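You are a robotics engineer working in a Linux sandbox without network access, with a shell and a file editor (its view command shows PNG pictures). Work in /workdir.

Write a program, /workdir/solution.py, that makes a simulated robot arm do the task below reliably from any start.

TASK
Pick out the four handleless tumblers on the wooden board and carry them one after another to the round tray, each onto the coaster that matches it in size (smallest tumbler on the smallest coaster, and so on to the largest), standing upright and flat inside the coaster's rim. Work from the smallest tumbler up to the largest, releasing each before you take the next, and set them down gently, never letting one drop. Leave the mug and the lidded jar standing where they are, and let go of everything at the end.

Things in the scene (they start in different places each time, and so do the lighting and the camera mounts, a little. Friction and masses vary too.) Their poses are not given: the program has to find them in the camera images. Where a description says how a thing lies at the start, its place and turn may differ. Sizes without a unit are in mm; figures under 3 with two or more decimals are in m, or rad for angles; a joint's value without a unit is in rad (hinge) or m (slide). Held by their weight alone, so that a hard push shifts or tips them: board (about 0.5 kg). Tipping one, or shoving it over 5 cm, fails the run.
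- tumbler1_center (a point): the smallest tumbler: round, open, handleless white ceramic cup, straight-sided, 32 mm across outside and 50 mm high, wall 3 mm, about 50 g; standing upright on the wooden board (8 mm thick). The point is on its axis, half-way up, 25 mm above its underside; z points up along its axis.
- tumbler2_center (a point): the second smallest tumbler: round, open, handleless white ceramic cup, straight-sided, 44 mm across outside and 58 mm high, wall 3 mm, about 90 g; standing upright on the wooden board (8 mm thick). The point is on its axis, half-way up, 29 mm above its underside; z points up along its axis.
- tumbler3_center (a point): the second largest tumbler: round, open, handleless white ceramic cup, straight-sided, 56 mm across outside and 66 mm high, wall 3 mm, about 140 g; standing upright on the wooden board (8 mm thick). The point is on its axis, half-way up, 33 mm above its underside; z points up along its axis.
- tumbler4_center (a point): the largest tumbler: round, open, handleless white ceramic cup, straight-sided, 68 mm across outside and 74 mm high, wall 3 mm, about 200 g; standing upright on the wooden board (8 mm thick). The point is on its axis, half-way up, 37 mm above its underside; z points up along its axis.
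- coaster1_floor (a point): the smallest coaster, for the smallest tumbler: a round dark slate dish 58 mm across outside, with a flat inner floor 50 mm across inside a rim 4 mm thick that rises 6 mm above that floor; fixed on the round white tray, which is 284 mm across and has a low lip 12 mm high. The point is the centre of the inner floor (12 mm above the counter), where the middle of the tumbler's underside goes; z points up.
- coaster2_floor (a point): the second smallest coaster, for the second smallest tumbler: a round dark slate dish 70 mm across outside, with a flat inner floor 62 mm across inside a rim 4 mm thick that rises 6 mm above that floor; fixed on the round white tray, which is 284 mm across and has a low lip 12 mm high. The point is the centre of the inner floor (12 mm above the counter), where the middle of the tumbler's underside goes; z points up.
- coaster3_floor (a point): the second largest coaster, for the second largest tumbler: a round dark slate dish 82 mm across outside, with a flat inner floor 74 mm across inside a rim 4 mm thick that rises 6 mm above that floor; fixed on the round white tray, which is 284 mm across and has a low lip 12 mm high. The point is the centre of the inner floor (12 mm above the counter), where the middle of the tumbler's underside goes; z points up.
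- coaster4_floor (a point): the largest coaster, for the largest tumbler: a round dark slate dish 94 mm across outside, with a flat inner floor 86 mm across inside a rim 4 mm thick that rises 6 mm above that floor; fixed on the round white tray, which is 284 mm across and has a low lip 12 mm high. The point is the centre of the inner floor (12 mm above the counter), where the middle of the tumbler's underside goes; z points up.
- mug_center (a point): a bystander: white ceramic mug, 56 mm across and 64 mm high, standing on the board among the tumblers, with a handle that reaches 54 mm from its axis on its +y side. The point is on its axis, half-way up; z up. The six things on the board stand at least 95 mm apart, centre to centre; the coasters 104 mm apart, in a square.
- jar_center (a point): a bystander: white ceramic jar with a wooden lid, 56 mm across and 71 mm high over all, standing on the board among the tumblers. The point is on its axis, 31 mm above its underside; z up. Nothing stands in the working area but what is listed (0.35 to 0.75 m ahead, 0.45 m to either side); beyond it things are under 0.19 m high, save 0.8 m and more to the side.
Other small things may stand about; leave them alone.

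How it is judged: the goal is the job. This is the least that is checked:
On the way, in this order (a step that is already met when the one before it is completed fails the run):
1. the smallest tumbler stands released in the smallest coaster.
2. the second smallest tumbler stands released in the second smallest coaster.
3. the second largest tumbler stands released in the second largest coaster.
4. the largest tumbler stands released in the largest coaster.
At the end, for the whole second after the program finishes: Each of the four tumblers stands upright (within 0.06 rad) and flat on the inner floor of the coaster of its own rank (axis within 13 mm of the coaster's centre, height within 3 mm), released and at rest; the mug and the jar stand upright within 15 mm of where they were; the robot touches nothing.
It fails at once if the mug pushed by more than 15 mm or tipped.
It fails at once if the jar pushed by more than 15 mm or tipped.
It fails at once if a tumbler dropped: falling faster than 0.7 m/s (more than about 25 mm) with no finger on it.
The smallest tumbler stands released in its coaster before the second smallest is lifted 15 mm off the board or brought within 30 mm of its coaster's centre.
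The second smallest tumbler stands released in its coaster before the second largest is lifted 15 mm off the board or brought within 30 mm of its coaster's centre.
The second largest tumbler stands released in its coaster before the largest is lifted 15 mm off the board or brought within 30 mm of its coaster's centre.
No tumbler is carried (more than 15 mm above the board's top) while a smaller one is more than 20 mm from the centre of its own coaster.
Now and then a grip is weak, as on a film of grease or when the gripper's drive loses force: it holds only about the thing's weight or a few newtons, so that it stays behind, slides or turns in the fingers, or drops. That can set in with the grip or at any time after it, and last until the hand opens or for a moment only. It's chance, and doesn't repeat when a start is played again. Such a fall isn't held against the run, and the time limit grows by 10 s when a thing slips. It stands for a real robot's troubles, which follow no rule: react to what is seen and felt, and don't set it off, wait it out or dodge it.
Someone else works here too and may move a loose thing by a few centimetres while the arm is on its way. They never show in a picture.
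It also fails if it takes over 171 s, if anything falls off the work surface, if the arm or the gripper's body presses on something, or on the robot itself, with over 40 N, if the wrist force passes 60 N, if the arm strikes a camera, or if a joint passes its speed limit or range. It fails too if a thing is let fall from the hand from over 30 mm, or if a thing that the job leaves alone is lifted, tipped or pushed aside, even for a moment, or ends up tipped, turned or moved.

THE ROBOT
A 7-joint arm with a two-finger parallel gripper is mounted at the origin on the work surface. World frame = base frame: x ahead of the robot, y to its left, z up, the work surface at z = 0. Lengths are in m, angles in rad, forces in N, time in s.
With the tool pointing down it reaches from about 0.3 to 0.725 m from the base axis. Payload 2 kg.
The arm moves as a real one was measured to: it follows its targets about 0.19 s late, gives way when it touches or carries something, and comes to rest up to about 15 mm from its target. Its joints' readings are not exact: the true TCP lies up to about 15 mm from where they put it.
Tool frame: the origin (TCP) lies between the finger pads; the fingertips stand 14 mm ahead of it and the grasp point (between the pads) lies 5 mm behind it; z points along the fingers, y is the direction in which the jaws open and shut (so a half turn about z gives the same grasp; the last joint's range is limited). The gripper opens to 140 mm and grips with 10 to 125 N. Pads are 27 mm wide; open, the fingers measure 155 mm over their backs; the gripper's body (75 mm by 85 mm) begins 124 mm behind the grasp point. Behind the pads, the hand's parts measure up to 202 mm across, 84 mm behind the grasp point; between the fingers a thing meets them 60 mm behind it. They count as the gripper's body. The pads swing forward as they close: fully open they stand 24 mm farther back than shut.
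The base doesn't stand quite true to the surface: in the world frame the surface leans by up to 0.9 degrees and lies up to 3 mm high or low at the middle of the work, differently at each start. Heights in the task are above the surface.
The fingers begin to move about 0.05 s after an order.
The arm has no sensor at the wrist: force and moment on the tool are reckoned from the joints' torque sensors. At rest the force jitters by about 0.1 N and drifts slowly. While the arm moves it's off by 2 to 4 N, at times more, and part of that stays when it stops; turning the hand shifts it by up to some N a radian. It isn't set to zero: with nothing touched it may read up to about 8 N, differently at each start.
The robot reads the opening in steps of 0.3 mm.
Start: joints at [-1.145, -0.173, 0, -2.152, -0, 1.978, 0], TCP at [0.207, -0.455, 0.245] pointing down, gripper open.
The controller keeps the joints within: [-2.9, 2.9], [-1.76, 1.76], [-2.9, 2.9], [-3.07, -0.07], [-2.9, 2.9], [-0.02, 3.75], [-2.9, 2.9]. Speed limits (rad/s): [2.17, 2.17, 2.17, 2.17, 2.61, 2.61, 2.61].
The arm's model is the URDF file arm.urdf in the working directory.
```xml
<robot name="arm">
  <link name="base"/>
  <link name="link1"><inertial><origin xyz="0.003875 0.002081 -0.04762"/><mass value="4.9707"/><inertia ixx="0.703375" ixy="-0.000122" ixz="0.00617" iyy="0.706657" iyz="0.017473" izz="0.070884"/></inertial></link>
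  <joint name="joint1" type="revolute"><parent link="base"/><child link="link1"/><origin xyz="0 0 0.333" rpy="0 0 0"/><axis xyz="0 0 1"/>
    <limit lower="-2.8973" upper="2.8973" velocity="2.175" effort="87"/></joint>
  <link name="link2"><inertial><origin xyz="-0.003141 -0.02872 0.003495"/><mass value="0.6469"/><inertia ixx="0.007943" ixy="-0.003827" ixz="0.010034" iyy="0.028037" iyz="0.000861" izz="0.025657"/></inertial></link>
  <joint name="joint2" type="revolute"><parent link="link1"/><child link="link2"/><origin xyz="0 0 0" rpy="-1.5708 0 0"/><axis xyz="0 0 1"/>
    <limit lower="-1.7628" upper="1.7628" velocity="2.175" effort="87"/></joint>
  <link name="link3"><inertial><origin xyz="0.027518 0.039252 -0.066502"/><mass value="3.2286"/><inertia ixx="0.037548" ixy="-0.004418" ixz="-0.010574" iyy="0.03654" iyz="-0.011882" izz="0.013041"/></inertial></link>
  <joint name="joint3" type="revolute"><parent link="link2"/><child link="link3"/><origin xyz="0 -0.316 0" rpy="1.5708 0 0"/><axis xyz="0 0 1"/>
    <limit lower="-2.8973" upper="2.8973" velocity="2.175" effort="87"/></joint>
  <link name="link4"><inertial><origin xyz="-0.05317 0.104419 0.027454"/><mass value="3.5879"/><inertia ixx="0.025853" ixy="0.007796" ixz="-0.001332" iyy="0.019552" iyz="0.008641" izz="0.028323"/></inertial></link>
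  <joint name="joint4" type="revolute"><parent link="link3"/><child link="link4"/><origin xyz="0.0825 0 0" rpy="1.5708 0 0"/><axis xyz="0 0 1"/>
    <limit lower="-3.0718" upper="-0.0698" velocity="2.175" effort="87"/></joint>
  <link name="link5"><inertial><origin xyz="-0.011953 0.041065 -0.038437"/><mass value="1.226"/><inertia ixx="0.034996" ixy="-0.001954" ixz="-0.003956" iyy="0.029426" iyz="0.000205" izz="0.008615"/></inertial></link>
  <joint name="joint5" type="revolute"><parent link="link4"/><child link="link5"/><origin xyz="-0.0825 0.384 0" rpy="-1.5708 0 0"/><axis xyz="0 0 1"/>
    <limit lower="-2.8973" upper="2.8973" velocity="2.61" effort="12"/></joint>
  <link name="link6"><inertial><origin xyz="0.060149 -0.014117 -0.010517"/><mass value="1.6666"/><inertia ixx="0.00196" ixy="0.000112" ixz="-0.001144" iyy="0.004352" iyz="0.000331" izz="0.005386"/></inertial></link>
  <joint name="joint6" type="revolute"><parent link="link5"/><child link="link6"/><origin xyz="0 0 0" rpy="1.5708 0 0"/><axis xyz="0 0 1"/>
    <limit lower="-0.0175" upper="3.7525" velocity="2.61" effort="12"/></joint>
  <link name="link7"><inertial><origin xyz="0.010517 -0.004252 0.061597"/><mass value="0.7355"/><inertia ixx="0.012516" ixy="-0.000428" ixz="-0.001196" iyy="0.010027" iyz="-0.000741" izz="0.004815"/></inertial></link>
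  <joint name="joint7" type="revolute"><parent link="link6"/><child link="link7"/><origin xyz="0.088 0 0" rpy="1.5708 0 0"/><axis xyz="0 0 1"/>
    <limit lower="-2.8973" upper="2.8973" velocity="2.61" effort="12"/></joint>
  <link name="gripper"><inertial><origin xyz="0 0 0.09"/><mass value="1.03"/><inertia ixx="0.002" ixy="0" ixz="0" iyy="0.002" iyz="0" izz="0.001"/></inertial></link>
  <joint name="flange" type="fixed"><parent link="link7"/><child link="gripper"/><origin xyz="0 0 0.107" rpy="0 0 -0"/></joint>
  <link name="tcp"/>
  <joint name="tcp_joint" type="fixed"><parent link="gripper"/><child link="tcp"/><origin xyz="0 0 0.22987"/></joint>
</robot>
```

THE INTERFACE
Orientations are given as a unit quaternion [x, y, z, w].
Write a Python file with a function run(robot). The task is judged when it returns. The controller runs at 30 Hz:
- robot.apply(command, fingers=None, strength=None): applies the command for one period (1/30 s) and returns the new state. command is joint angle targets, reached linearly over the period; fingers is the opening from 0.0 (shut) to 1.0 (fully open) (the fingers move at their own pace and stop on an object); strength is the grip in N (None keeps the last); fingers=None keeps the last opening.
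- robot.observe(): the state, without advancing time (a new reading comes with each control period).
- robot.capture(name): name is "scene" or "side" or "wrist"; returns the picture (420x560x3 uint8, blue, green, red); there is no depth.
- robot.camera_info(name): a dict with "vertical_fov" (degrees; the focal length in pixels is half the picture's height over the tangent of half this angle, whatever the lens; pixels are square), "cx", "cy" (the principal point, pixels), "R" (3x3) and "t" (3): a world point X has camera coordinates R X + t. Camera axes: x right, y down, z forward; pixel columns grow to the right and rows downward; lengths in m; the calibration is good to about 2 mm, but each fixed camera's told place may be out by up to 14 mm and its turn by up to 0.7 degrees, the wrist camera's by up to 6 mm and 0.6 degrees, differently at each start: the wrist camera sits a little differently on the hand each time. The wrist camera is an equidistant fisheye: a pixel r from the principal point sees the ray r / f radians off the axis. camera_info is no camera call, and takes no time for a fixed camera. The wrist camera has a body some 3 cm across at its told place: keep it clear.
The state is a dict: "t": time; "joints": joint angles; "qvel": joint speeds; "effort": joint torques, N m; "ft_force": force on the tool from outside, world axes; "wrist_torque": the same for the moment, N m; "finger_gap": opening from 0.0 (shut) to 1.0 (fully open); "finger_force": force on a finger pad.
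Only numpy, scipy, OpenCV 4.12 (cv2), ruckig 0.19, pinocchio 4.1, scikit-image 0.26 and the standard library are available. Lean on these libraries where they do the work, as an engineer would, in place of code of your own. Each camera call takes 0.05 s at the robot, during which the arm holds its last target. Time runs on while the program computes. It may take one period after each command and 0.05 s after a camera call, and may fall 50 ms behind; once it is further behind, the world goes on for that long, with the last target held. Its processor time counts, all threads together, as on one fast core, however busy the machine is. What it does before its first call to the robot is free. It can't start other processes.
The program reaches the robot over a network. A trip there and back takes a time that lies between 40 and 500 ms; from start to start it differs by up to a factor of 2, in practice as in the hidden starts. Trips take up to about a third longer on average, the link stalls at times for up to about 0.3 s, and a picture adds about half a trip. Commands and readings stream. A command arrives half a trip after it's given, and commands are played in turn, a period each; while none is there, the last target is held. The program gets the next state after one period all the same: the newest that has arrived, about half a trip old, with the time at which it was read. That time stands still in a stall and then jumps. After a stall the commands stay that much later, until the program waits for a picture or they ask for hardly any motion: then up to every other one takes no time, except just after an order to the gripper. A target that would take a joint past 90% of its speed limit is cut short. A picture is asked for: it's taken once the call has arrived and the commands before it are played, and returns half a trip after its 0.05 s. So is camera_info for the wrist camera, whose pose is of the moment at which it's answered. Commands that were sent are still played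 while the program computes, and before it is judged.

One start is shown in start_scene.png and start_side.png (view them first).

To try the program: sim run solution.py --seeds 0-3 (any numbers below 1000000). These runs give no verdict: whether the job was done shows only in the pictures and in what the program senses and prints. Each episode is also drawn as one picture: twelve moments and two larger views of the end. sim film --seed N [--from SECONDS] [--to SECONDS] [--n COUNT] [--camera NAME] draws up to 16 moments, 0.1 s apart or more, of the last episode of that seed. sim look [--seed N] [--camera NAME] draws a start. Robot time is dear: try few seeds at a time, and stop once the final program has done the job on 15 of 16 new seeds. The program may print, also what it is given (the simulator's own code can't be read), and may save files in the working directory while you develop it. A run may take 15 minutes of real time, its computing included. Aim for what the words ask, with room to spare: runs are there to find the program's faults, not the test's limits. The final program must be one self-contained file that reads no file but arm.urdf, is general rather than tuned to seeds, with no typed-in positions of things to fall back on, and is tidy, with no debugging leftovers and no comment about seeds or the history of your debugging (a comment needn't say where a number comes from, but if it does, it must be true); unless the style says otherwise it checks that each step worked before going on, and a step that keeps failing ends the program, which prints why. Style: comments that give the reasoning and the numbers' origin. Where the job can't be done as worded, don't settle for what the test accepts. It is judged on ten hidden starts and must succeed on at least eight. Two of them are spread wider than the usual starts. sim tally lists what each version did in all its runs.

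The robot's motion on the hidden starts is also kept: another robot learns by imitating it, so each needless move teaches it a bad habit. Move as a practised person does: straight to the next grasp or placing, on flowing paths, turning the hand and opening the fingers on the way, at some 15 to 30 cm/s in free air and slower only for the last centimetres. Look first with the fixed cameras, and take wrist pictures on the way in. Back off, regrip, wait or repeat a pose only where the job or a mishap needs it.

View /workdir/start_scene.png

View /workdir/start_side.png

```bash
cd /workdir; ls -la; sim --help; sim run --help; sim look --help; sim film --help; nproc; python -V; cat arm.urdf | wc
```

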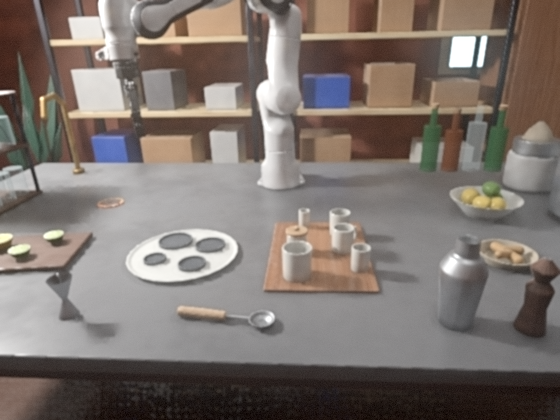

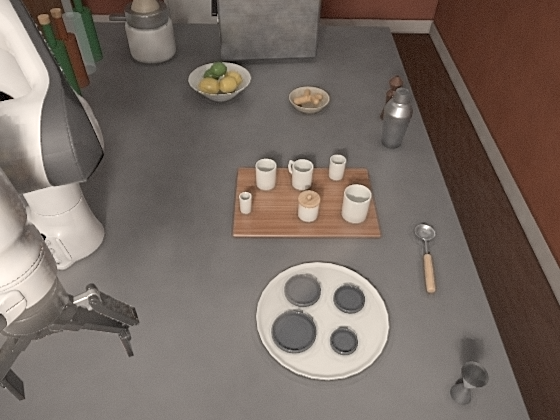

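```text
total 648
drwxr-xr-x  3 agent agent   4096 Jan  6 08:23 .
drwxr-xr-x 23 root  root    4096 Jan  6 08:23 ..
-rw-r--r--  1 agent agent   3564 Jan  1  1970 arm.urdf
drwxr-xr-x  2 agent agent   4096 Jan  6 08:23 pics
-rw-r--r--  1 agent agent 301943 Jan  1  1970 start_scene.png
-rw-r--r--  1 agent agent 342880 Jan  1  1970 start_side.png
usage: sim [-h] {run,look,film,tally} ...

positional arguments:
  {run,look,film,tally}

options:
  -h, --help            show this help message and exit
usage: sim run [-h] [--seeds SEEDS] [--film] program

positional arguments:
  program

options:
  -h, --help     show this help message and exit
  --seeds SEEDS
  --film
usage: sim look [-h] [--seed SEED] [--camera CAMERA]

options:
  -h, --help       show this help message and exit
  --seed SEED
  --camera CAMERA
usage: sim film [-h] [--seed SEED] [--from START] [--to STOP] [--n N]
                [--camera CAMERA]

options:
  -h, --help       show this help message and exit
  --seed SEED
  --from START
  --to STOP
  --n N
  --camera CAMERA
4
Python 3.13.15
     27     255    3564
```

```bash
cd /workdir; ls pics; sim tally; sim look --seed 1; sim look --seed 2 --camera wrist; ls pics; python -c "import cv2,pinocchio,ruckig,scipy,skimage;print('ok')"; python -c "import matplotlib"
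```

```text
no runs yet
picture: /workdir/pics/look_1.png
picture: /workdir/pics/look_2.png
look_1.png
look_2.png
ok
Traceback (most recent call last):
  File "<string>", line 1, in <module>
    import matplotlib
ModuleNotFoundError: No module named 'matplotlib'
```

View /workdir/pics/look_1.png

View /workdir/pics/look_2.png

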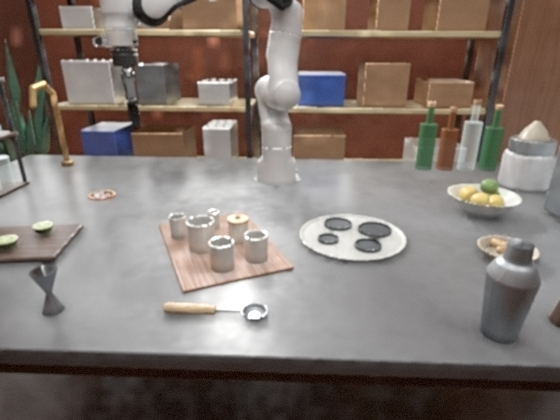

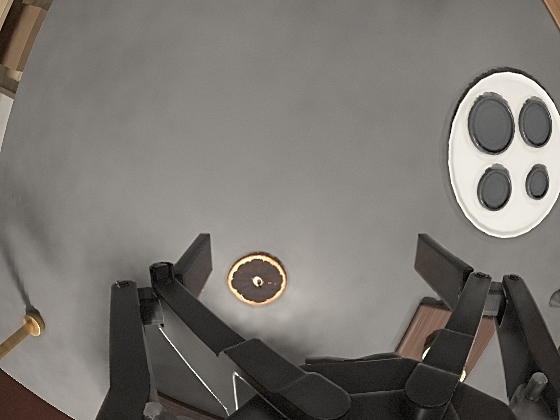

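```bash
cd /workdir; mkdir -p data dev; cat > dev/grab.py <<'E'
import numpy as np, pickle, time, os
def run(robot):
    s=robot.observe(); print(s)
    d={'state':s}
    for n in ('scene','side','wrist'):
        d[n]=robot.capture(n); d[n+'_info']=robot.camera_info(n); print(n,d[n+'_info'],robot.observe()['t'])
    k=len([f for f in os.listdir('data') if f.startswith('g')])
    pickle.dump(d,open('data/g%d_%d.pkl'%(k,int(d['side'].sum())%100000),'wb'))
E
time sim run dev/grab.py --seeds 0-1; ls data pics
```

```text
seed 0: ran (2.41 s)
  peaks (forces smoothed over 0.04 s; joint_speed as a share of its limit): {'wrist_N': 0.07, 'joint_speed': 0.0}
  printed:
    {'t': 0.0, 'joints': array([-1.14500212e+00, -1.73628844e-01,  4.11474964e-05, -2.15116812e+00,
           -1.34140481e-07,  1.97847912e+00,  3.96811124e-06]), 'qvel': array([-0.00159196, -0.00077104, -0.00094444, -0.00039696,  0.00072033,
            0.00276725,  0.00056332]), 'effort': array([ -1.61380762, -26.61829581,  -1.78337736,  25.56078487,
             0.18243352,   3.04333452,   0.09071707]), 'ft_force': array([ 2.23996448,  1.93447352, -3.08901181]), 'wrist_torque': array([ 0.29115035, -0.23587138,  0.06273788]), 'finger_force': 0.0, 'finger_gap': 0.9994285714285712}
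    scene {'vertical_fov': 55.593946557658384, 'cx': 285.429851969795, 'cy': 215.68284371204177, 'R': array([[-0.06543316,  0.99764633,  0.0205012 ],
           [ 0.40532564,  0.04534703, -0.91304697],
           [-0.91182763, -0.05143389, -0.40733884]]), 't': array([-0.01397577, -0.1394473 ,  1.56727068])} 0.2083
    side {'vertical_fov': 48.2153762871621, 'cx': 280.70047064236206, 'cy': 204.80522236786487, 'R': array([[ 9.99886835e-01, -1.50383646e-02, -4.04764895e-04],
           [-1.08628516e-02, -7.03124394e-01, -7.10983885e-01],
           [ 1.04074348e-02,  7.10907824e-01, -7.03208184e-01]]), 't': array([-0.5055152 ,  0.07407973,  1.15319831])} 0.5417
    wrist {'vertical_fov': 65.70646984690485, 'cx': 281.2919475367104, 'cy': 205.55348589556547, 'R': array([[ 0.91057389,  0.41334329, -0.00158869],
           [ 0.40381974, -0.88876044,  0.21687437],
           [ 0.0882316 , -0.19812168, -0.97619823]]), 't': array([ 0.02372615, -0.51621177,  0.35194717])} 1.0333
seed 1: ran (2.45 s)
  peaks (forces smoothed over 0.04 s; joint_speed as a share of its limit): {'wrist_N': 0.09, 'joint_speed': 0.0}
  printed:
    {'t': 0.0, 'joints': array([-1.14499949e+00, -1.73628199e-01,  4.80779679e-07, -2.15117126e+00,
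            6.88426893e-07,  1.97848574e+00, -1.12431447e-06]), 'qvel': array([-0.00124678,  0.00057306,  0.00154334,  0.00185217,  0.00055525,
            0.00154753,  0.00091948]), 'effort': array([  1.23739116, -25.91795039,   1.16495065,  23.62590044,
             0.80749315,   2.24807792,  -0.05160792]), 'ft_force': array([-0.3669005 , -3.53449397, -0.84214956]), 'wrist_torque': array([-0.02574416,  0.01465499, -0.07299865]), 'finger_force': 0.0, 'finger_gap': 0.9994285714285712}
    scene {'vertical_fov': 55.593946557658384, 'cx': 285.429851969795, 'cy': 215.68284371204177, 'R': array([[-0.04001196,  0.99913033,  0.01173135],
           [ 0.37516638,  0.02590389, -0.92659548],
           [-0.92609353, -0.0326737 , -0.37587657]]), 't': array([-0.03176889, -0.14677602,  1.55779687])} 0.2333
    side {'vertical_fov': 48.2153762871621, 'cx': 280.70047064236206, 'cy': 204.80522236786487, 'R': array([[ 0.99843018, -0.04335389, -0.03546289],
           [-0.05583014, -0.71955793, -0.6921845 ],
           [ 0.00449129,  0.69307779, -0.72084881]]), 't': array([-0.50536213,  0.09723439,  1.15705394])} 0.5333
    wrist {'vertical_fov': 65.70646984690485, 'cx': 281.2919475367104, 'cy': 205.55348589556547, 'R': array([[ 0.91058896,  0.4133101 , -0.00158218],
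           [ 0.40378596, -0.88877553,  0.21687544],
           [ 0.08823061, -0.19812325, -0.976198  ]]), 't': array([ 0.02372286, -0.51621378,  0.35195386])} 1.05
2 run
data:
g0_74167.pkl
g1_84199.pkl

pics:
look_1.png
look_2.png

real	0m6.349s
user	0m0.028s
sys	0m0.004s
```

```bash
cd /workdir; sim run dev/grab.py --seeds 2-13 >/tmp/o; ls data; cat > dev/a.py <<'E'
import pickle,glob,numpy as np,cv2,pinocchio as pin
np.set_printoptions(precision=4,suppress=True)
m=pin.buildModelFromUrdf('arm.urdf');D=m.createData()
fs=sorted(glob.glob('data/g*.pkl'),key=lambda f:int(f[6:].split('_')[0]))
ims=[];im2=[]
for f in fs:
    d=pickle.load(open(f,'rb'))
    pin.framesForwardKinematics(m,D,d['state']['joints']);T=D.oMf[m.getFrameId('tcp')]
    i=d['wrist_info'];C=-i['R'].T@i['t']
    print(f,T.rotation.T@(C-T.translation),(i['R']@T.rotation).ravel(),[(-d[n+'_info']['R'].T@d[n+'_info']['t'],d[n+'_info']['vertical_fov']) for n in('scene','side')])
    ims.append(d['side']);im2.append(d['scene'])
print(T)
for n,I in(('side',ims),('scene',im2)):
  I=I[2:]
  cv2.imwrite(f'pics/{n}.png',np.vstack([np.hstack(I[k:k+3]) for k in range(0,12,3)]))
E
python dev/a.py
```

View /workdir/pics/side.png

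View /workdir/pics/scene.png

```text
g0_74167.pkl
g10_92784.pkl
g11_3181.pkl
g12_64004.pkl
g13_19240.pkl
g1_84199.pkl
g2_76759.pkl
g3_93060.pkl
g4_39715.pkl
g5_82793.pkl
g6_70954.pkl
g7_27170.pkl
g8_54224.pkl
g9_67661.pkl
data/g0_74167.pkl [-0.0725  0.0229 -0.2101] [-0.0003 -1.      0.0016  0.9764 -0.0006 -0.216   0.216   0.0015  0.9764] [(array([1.4965, 0.0864, 0.4499]), 55.593946557658384), (array([ 0.5048, -0.7539,  0.8834]), 48.2153762871621)]
data/g1_84199.pkl [-0.0725  0.0229 -0.2101] [-0.0003 -1.      0.0016  0.9764 -0.0006 -0.216   0.216   0.0015  0.9764] [(array([1.4847, 0.1009, 0.5114]), 55.593946557658384), (array([ 0.4943, -0.7753,  0.8634]), 48.2153762871621)]
data/g2_76759.pkl [-0.0725  0.0229 -0.2101] [-0.0003 -1.      0.0016  0.9764 -0.0006 -0.216   0.216   0.0015  0.9764] [(array([1.5   , 0.1127, 0.4891]), 55.593946557658384), (array([ 0.4899, -0.7551,  0.8972]), 48.2153762871621)]
data/g3_93060.pkl [-0.0725  0.0229 -0.2101] [-0.0003 -1.      0.0016  0.9764 -0.0006 -0.216   0.216   0.0015  0.9764] [(array([1.4958, 0.102 , 0.5009]), 55.593946557658384), (array([ 0.4605, -0.7403,  0.8657]), 48.2153762871621)]
data/g4_39715.pkl [-0.0725  0.0229 -0.2101] [-0.0003 -1.      0.0016  0.9764 -0.0006 -0.216   0.216   0.0015  0.9764] [(array([1.5042, 0.1281, 0.4886]), 55.593946557658384), (array([ 0.517 , -0.7821,  0.9027]), 48.2153762871621)]
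data/g5_82793.pkl [-0.0725  0.0229 -0.2101] [-0.0003 -1.      0.0016  0.9764 -0.0006 -0.216   0.216   0.0015  0.9764] [(array([1.4948, 0.0917, 0.4905]), 55.593946557658384), (array([ 0.4727, -0.7701,  0.8815]), 48.2153762871621)]
data/g6_70954.pkl [-0.0725  0.0229 -0.2101] [-0.0003 -1.      0.0016  0.9764 -0.0006 -0.2159  0.216   0.0015  0.9764] [(array([1.4934, 0.1048, 0.4919]), 55.593946557658384), (array([ 0.5004, -0.7623,  0.8875]), 48.2153762871621)]
data/g7_27170.pkl [-0.0725  0.0229 -0.2101] [-0.0003 -1.      0.0016  0.9764 -0.0006 -0.216   0.216   0.0015  0.9764] [(array([1.4734, 0.0889, 0.4732]), 55.593946557658384), (array([ 0.4674, -0.7787,  0.8841]), 48.2153762871621)]
data/g8_54224.pkl [-0.0725  0.0229 -0.2101] [-0.0003 -1.      0.0016  0.9764 -0.0006 -0.2159  0.2159  0.0015  0.9764] [(array([1.5249, 0.1097, 0.458 ]), 55.593946557658384), (array([ 0.5112, -0.7697,  0.9125]), 48.2153762871621)]
data/g9_67661.pkl [-0.0725  0.0229 -0.2101] [-0.0003 -1.      0.0016  0.9764 -0.0006 -0.2159  0.2159  0.0015  0.9764] [(array([1.4919, 0.119 , 0.4662]), 55.593946557658384), (array([ 0.5146, -0.7442,  0.8909]), 48.2153762871621)]
data/g10_92784.pkl [-0.0725  0.0229 -0.2101] [-0.0003 -1.      0.0016  0.9764 -0.0006 -0.216   0.216   0.0015  0.9764] [(array([1.4926, 0.1145, 0.4823]), 55.593946557658384), (array([ 0.5197, -0.7475,  0.9087]), 48.2153762871621)]
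data/g11_3181.pkl [-0.0725  0.0229 -0.2101] [-0.0003 -1.      0.0016  0.9764 -0.0006 -0.216   0.216   0.0015  0.9764] [(array([1.475 , 0.1261, 0.49  ]), 55.593946557658384), (array([ 0.4983, -0.7664,  0.9201]), 48.2153762871621)]
data/g12_64004.pkl [-0.0725  0.0229 -0.2101] [-0.0003 -1.      0.0016  0.9764 -0.0006 -0.216   0.216   0.0015  0.9764] [(array([1.5091, 0.1104, 0.4852]), 55.593946557658384), (array([ 0.4884, -0.7652,  0.9026]), 48.2153762871621)]
data/g13_19240.pkl [-0.0725  0.0229 -0.2101] [-0.0003 -1.      0.0016  0.9764 -0.0006 -0.216   0.216   0.0015  0.9764] [(array([1.4846, 0.1211, 0.5068]), 55.593946557658384), (array([ 0.4653, -0.738 ,  0.9128]), 48.2153762871621)]
  R =
    0.413084    -0.910693  0.000393152
   -0.910692    -0.413084 -0.000862916
 0.000948257 -1.58403e-06           -1
  p =   0.20667 -0.455611  0.245569
```

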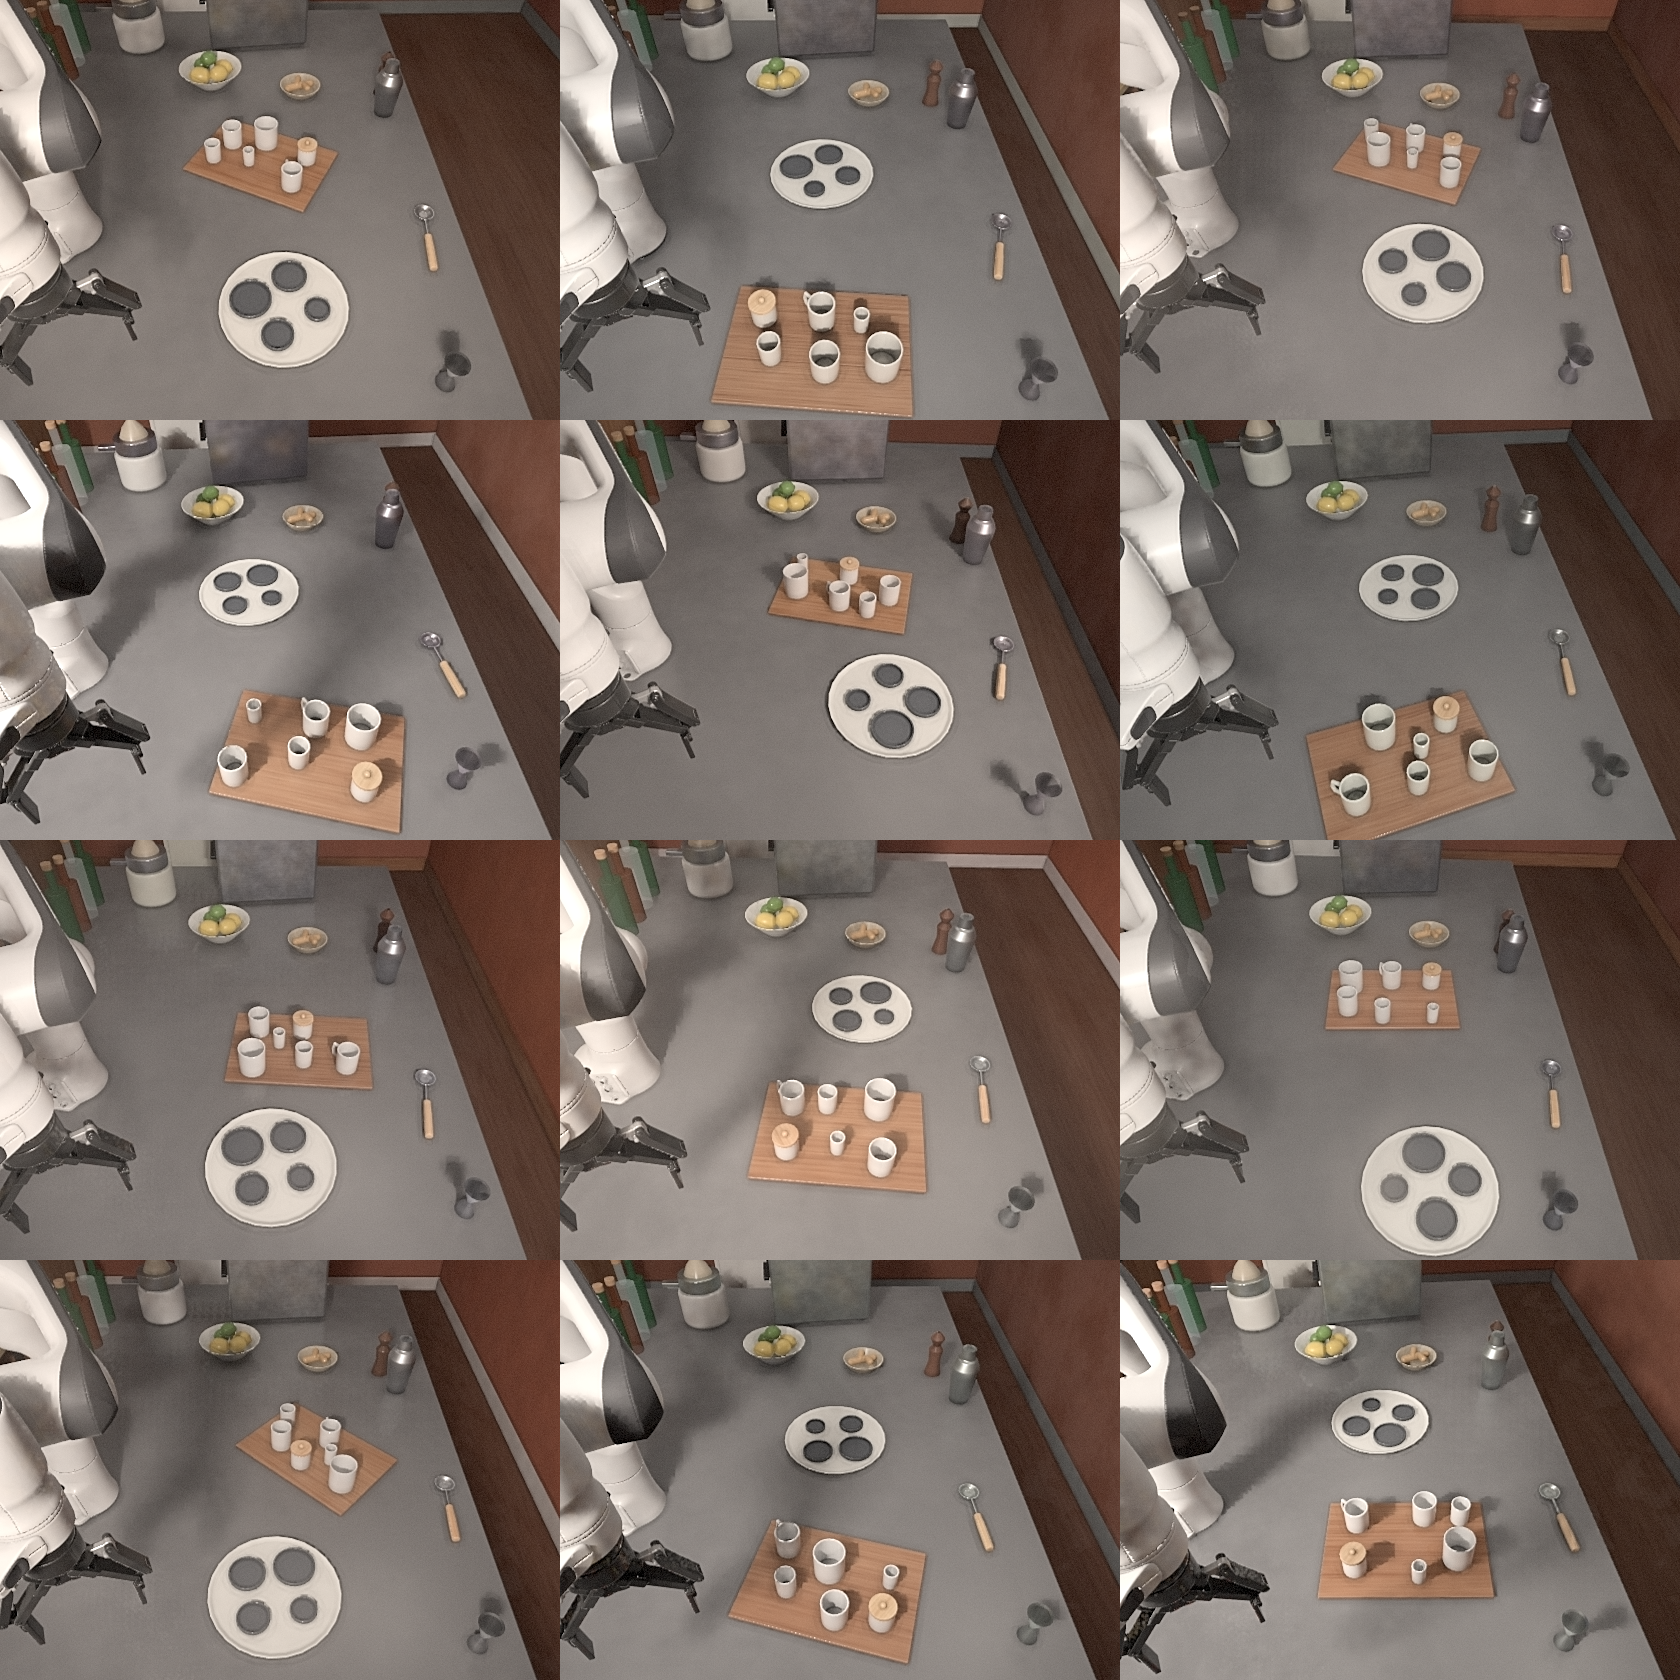

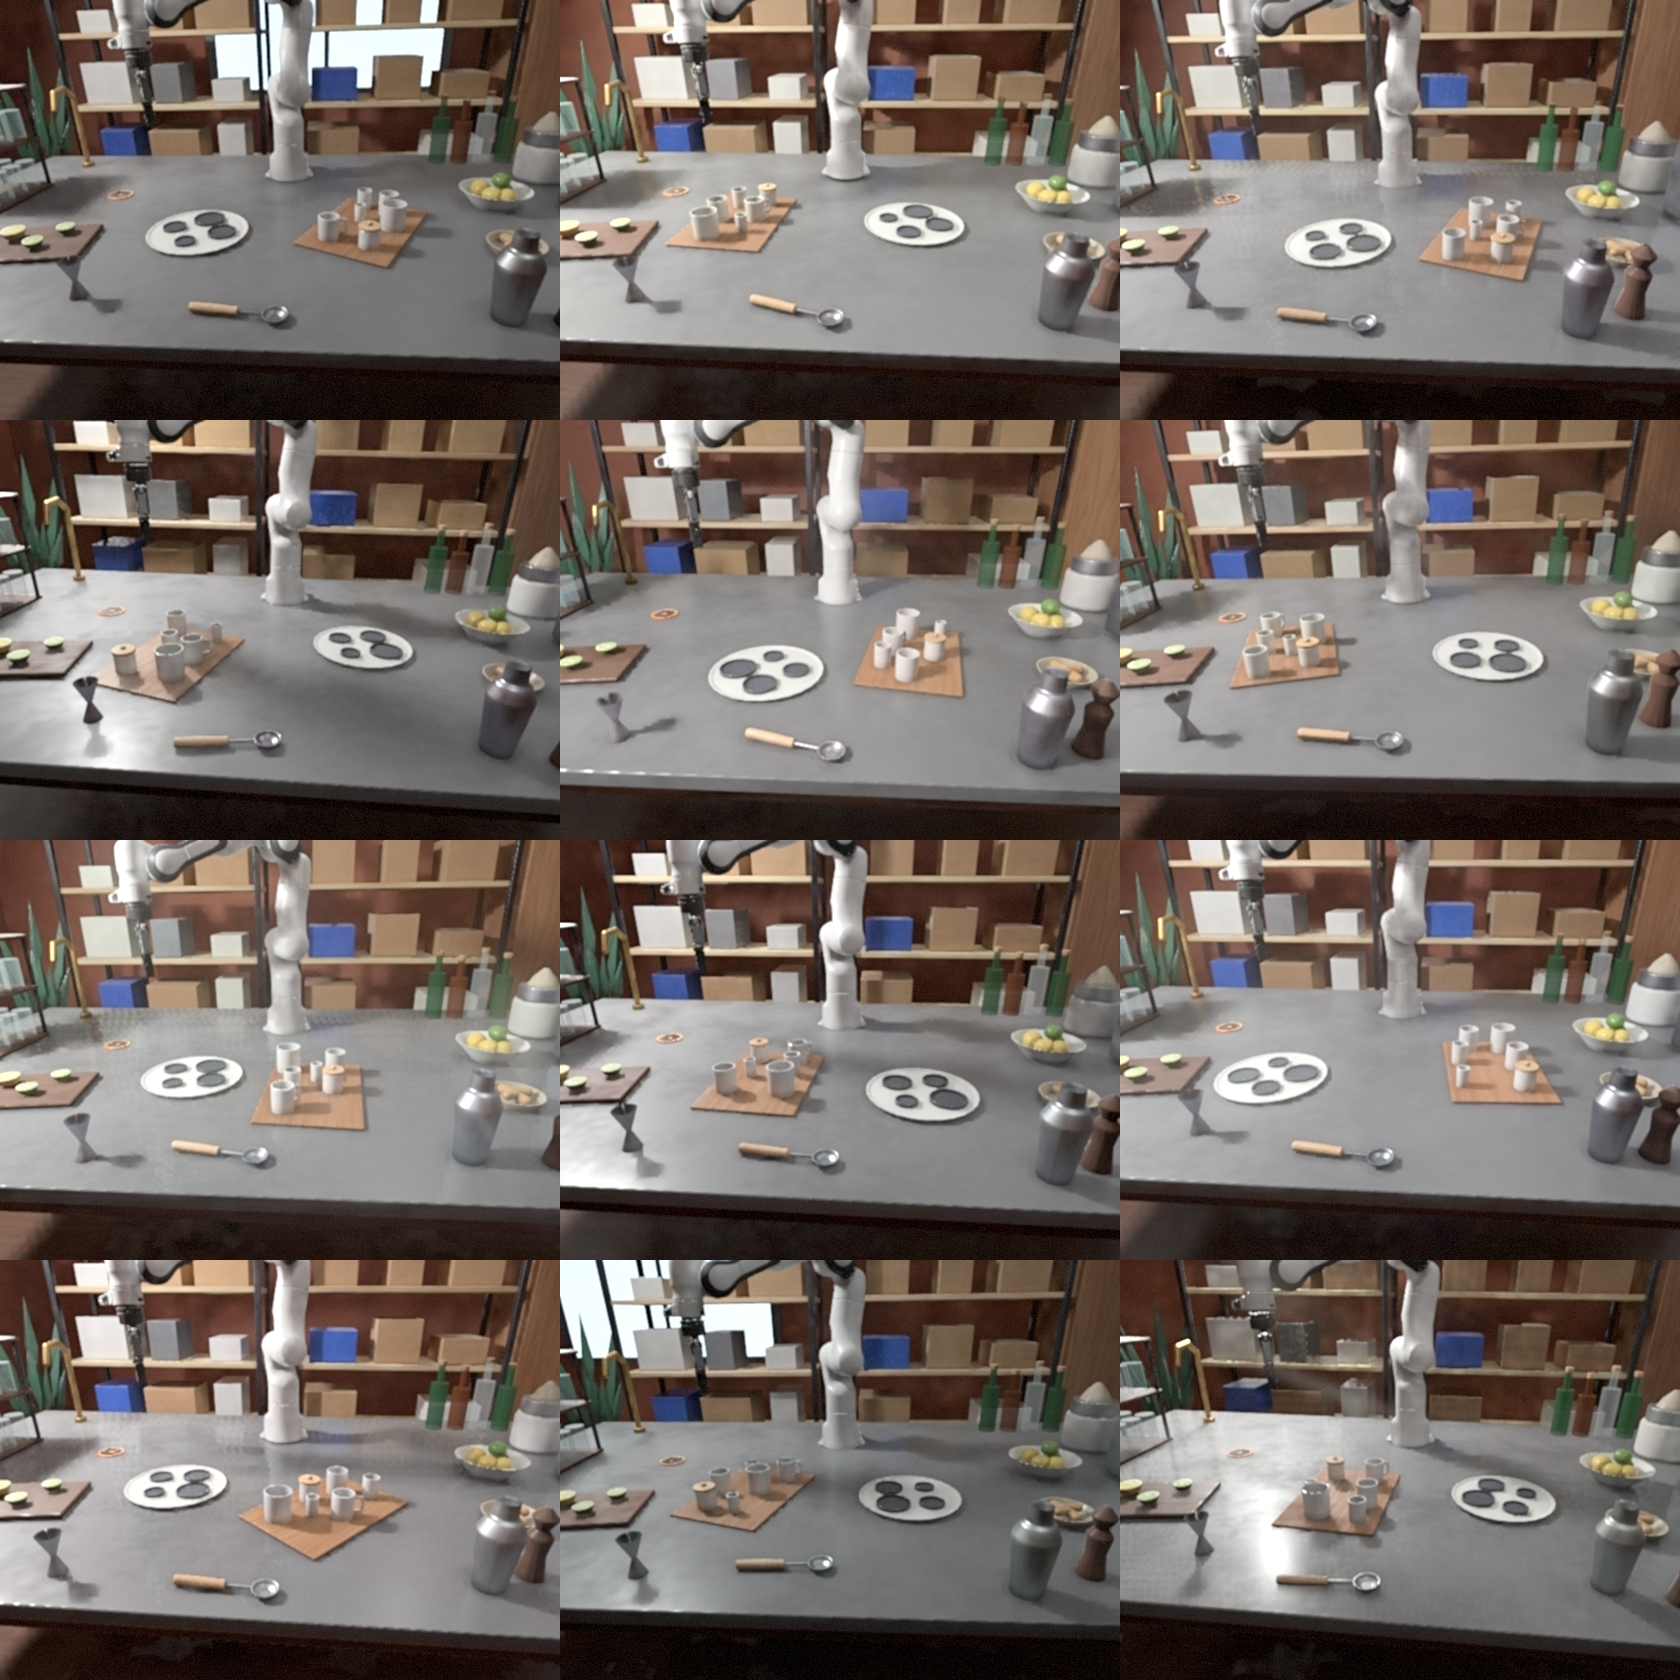

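```bash
cd /workdir; cat > dev/probe.py <<'E'
import numpy as np, pickle, os, cv2, pinocchio as pin
m=pin.buildModelFromUrdf('arm.urdf');D=m.createData();F=m.getFrameId('tcp')
def fk(q):
    pin.framesForwardKinematics(m,D,q);T=D.oMf[F];return T.translation.copy(),T.rotation.copy()
def Rz(y):
    c,s=np.cos(y),np.sin(y);return np.array([[c,s,0],[s,-c,0],[0,0,-1.]])
def ik(p,yaw,q):
    q=q.copy();R=Rz(yaw)
    for i in range(10):
        pp,RR=fk(q);e=np.r_[p-pp,pin.log3(R@RR.T)]
        J=pin.computeFrameJacobian(m,D,q,F,pin.LOCAL_WORLD_ALIGNED)
        J=np.vstack([J,np.eye(7)[2]]);e=np.r_[e,-q[2]]
        q+=np.linalg.solve(J,e)
        if abs(e).max()<1e-6:break
    return q
def rect(im,i,z):
    f=210/np.tan(np.radians(i['vertical_fov'])/2)
    X,Y=np.meshgrid(np.arange(.3,.8,.004),np.arange(-.5,.5,.004),indexing='ij')
    P=np.stack([X,Y,X*0+z],-1)@i['R'].T+i['t']
    return cv2.remap(im,(f*P[...,0]/P[...,2]+i['cx']).astype('f4'),(f*P[...,1]/P[...,2]+i['cy']).astype('f4'),1),X,Y
def run(robot):
    log=[];pics=[]
    s=robot.observe();q=s['joints'].copy()
    def cap(n):
        a=robot.observe();im=robot.capture(n);b=robot.observe()
        pics.append(dict(n=n,im=im,a=a,b=b,k=len(log),info=robot.camera_info(n)));return im
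    im=cap('side');cap('scene');cap('wrist')
    r,X,Y=rect(im,robot.camera_info('side'),.008);r=r.astype('f4')
    w=cv2.blur(((r[...,2]-r[...,0])>35).astype('f4'),(60,60));k=np.unravel_index(w.argmax(),w.shape);B=np.array([X[k],Y[k]])
    g=r.min(2);g[np.hypot(X-B[0],Y-B[1])<.15]=0
    w=cv2.blur((g>150).astype('f4'),(60,60));k=np.unravel_index(w.argmax(),w.shape);T=np.array([X[k],Y[k]])
    print(B,T)
    p,R=fk(q);cur=np.r_[p,np.arctan2(R[1,0],R[0,0])]
    def go(t,dur,fg=None,hold=0):
        nonlocal cur,q
        n=int(dur*30);t=np.array(t)
        for k in range(1,n+1+hold):
            u=min(1,k/n);u=u**3*(10-15*u+6*u*u);c=cur+(t-cur)*u
            q=ik(c[:3],c[3],q);s=robot.apply(q,fg);log.append((q.copy(),fg,s))
        cur=t
    go([*B,.16,0],2.5,.5,25);cap('wrist');cap('side');cap('scene')
    go([*B,.13,0],.6,0.,40);cap('wrist')
    go([B[0]+.01,B[1],.13,0],.5,.3,25);cap('wrist')
    go([B[0]-.06,B[1]+.04,.15,1.2],1.2,.7,0);cap('wrist')
    go([B[0]-.06,B[1]+.04,.15,1.2],.5,.7,0);cap('wrist')
    go([*T,.15,-.6],2.2,1.,25);cap('wrist')
    go([*T,.06,-.6],1.2,.4,25);cap('wrist');cap('side')
    go([T[0],T[1]+.01,.06,-.6],.5,.4,20)
    go([*T,.15,-.6],1.,.4,20)
    pickle.dump(dict(log=log,pics=pics),open('data/p_%d.pkl'%(int(im.sum())%100000),'wb'))
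E
sim run dev/probe.py --seeds 2-4; ls data pics
```

```text
seed 2: ran (21.93 s)
  peaks (forces smoothed over 0.04 s; joint_speed as a share of its limit): {'wrist_N': 1.55, 'joint_speed': 0.69}
  printed:
    [0.528 0.24 ] [ 0.536 -0.22 ]
seed 3: ran (22.22 s)
  peaks (forces smoothed over 0.04 s; joint_speed as a share of its limit): {'wrist_N': 1.62, 'joint_speed': 0.82}
  printed:
    [ 0.3   -0.288] [0.456 0.216]
seed 4: ran (24.1 s)
  peaks (forces smoothed over 0.04 s; joint_speed as a share of its limit): {'wrist_N': 1.59, 'joint_speed': 0.71}
  printed:
    [0.552 0.268] [ 0.536 -0.128]
seed 2 drawn, picture: /workdir/pics/film_17_2.png
seed 3 drawn, picture: /workdir/pics/film_17_3.png
seed 4 drawn, picture: /workdir/pics/film_17_4.png
3 run
data:
g0_74167.pkl
g10_92784.pkl
g11_3181.pkl
g12_64004.pkl
g13_19240.pkl
g1_84199.pkl
g2_76759.pkl
g3_93060.pkl
g4_39715.pkl
g5_82793.pkl
g6_70954.pkl
g7_27170.pkl
g8_54224.pkl
g9_67661.pkl
p_25652.pkl
p_78363.pkl
p_91332.pkl

pics:
film_17_2.png
film_17_3.png
film_17_4.png
look_1.png
look_2.png
scene.png
side.png
```

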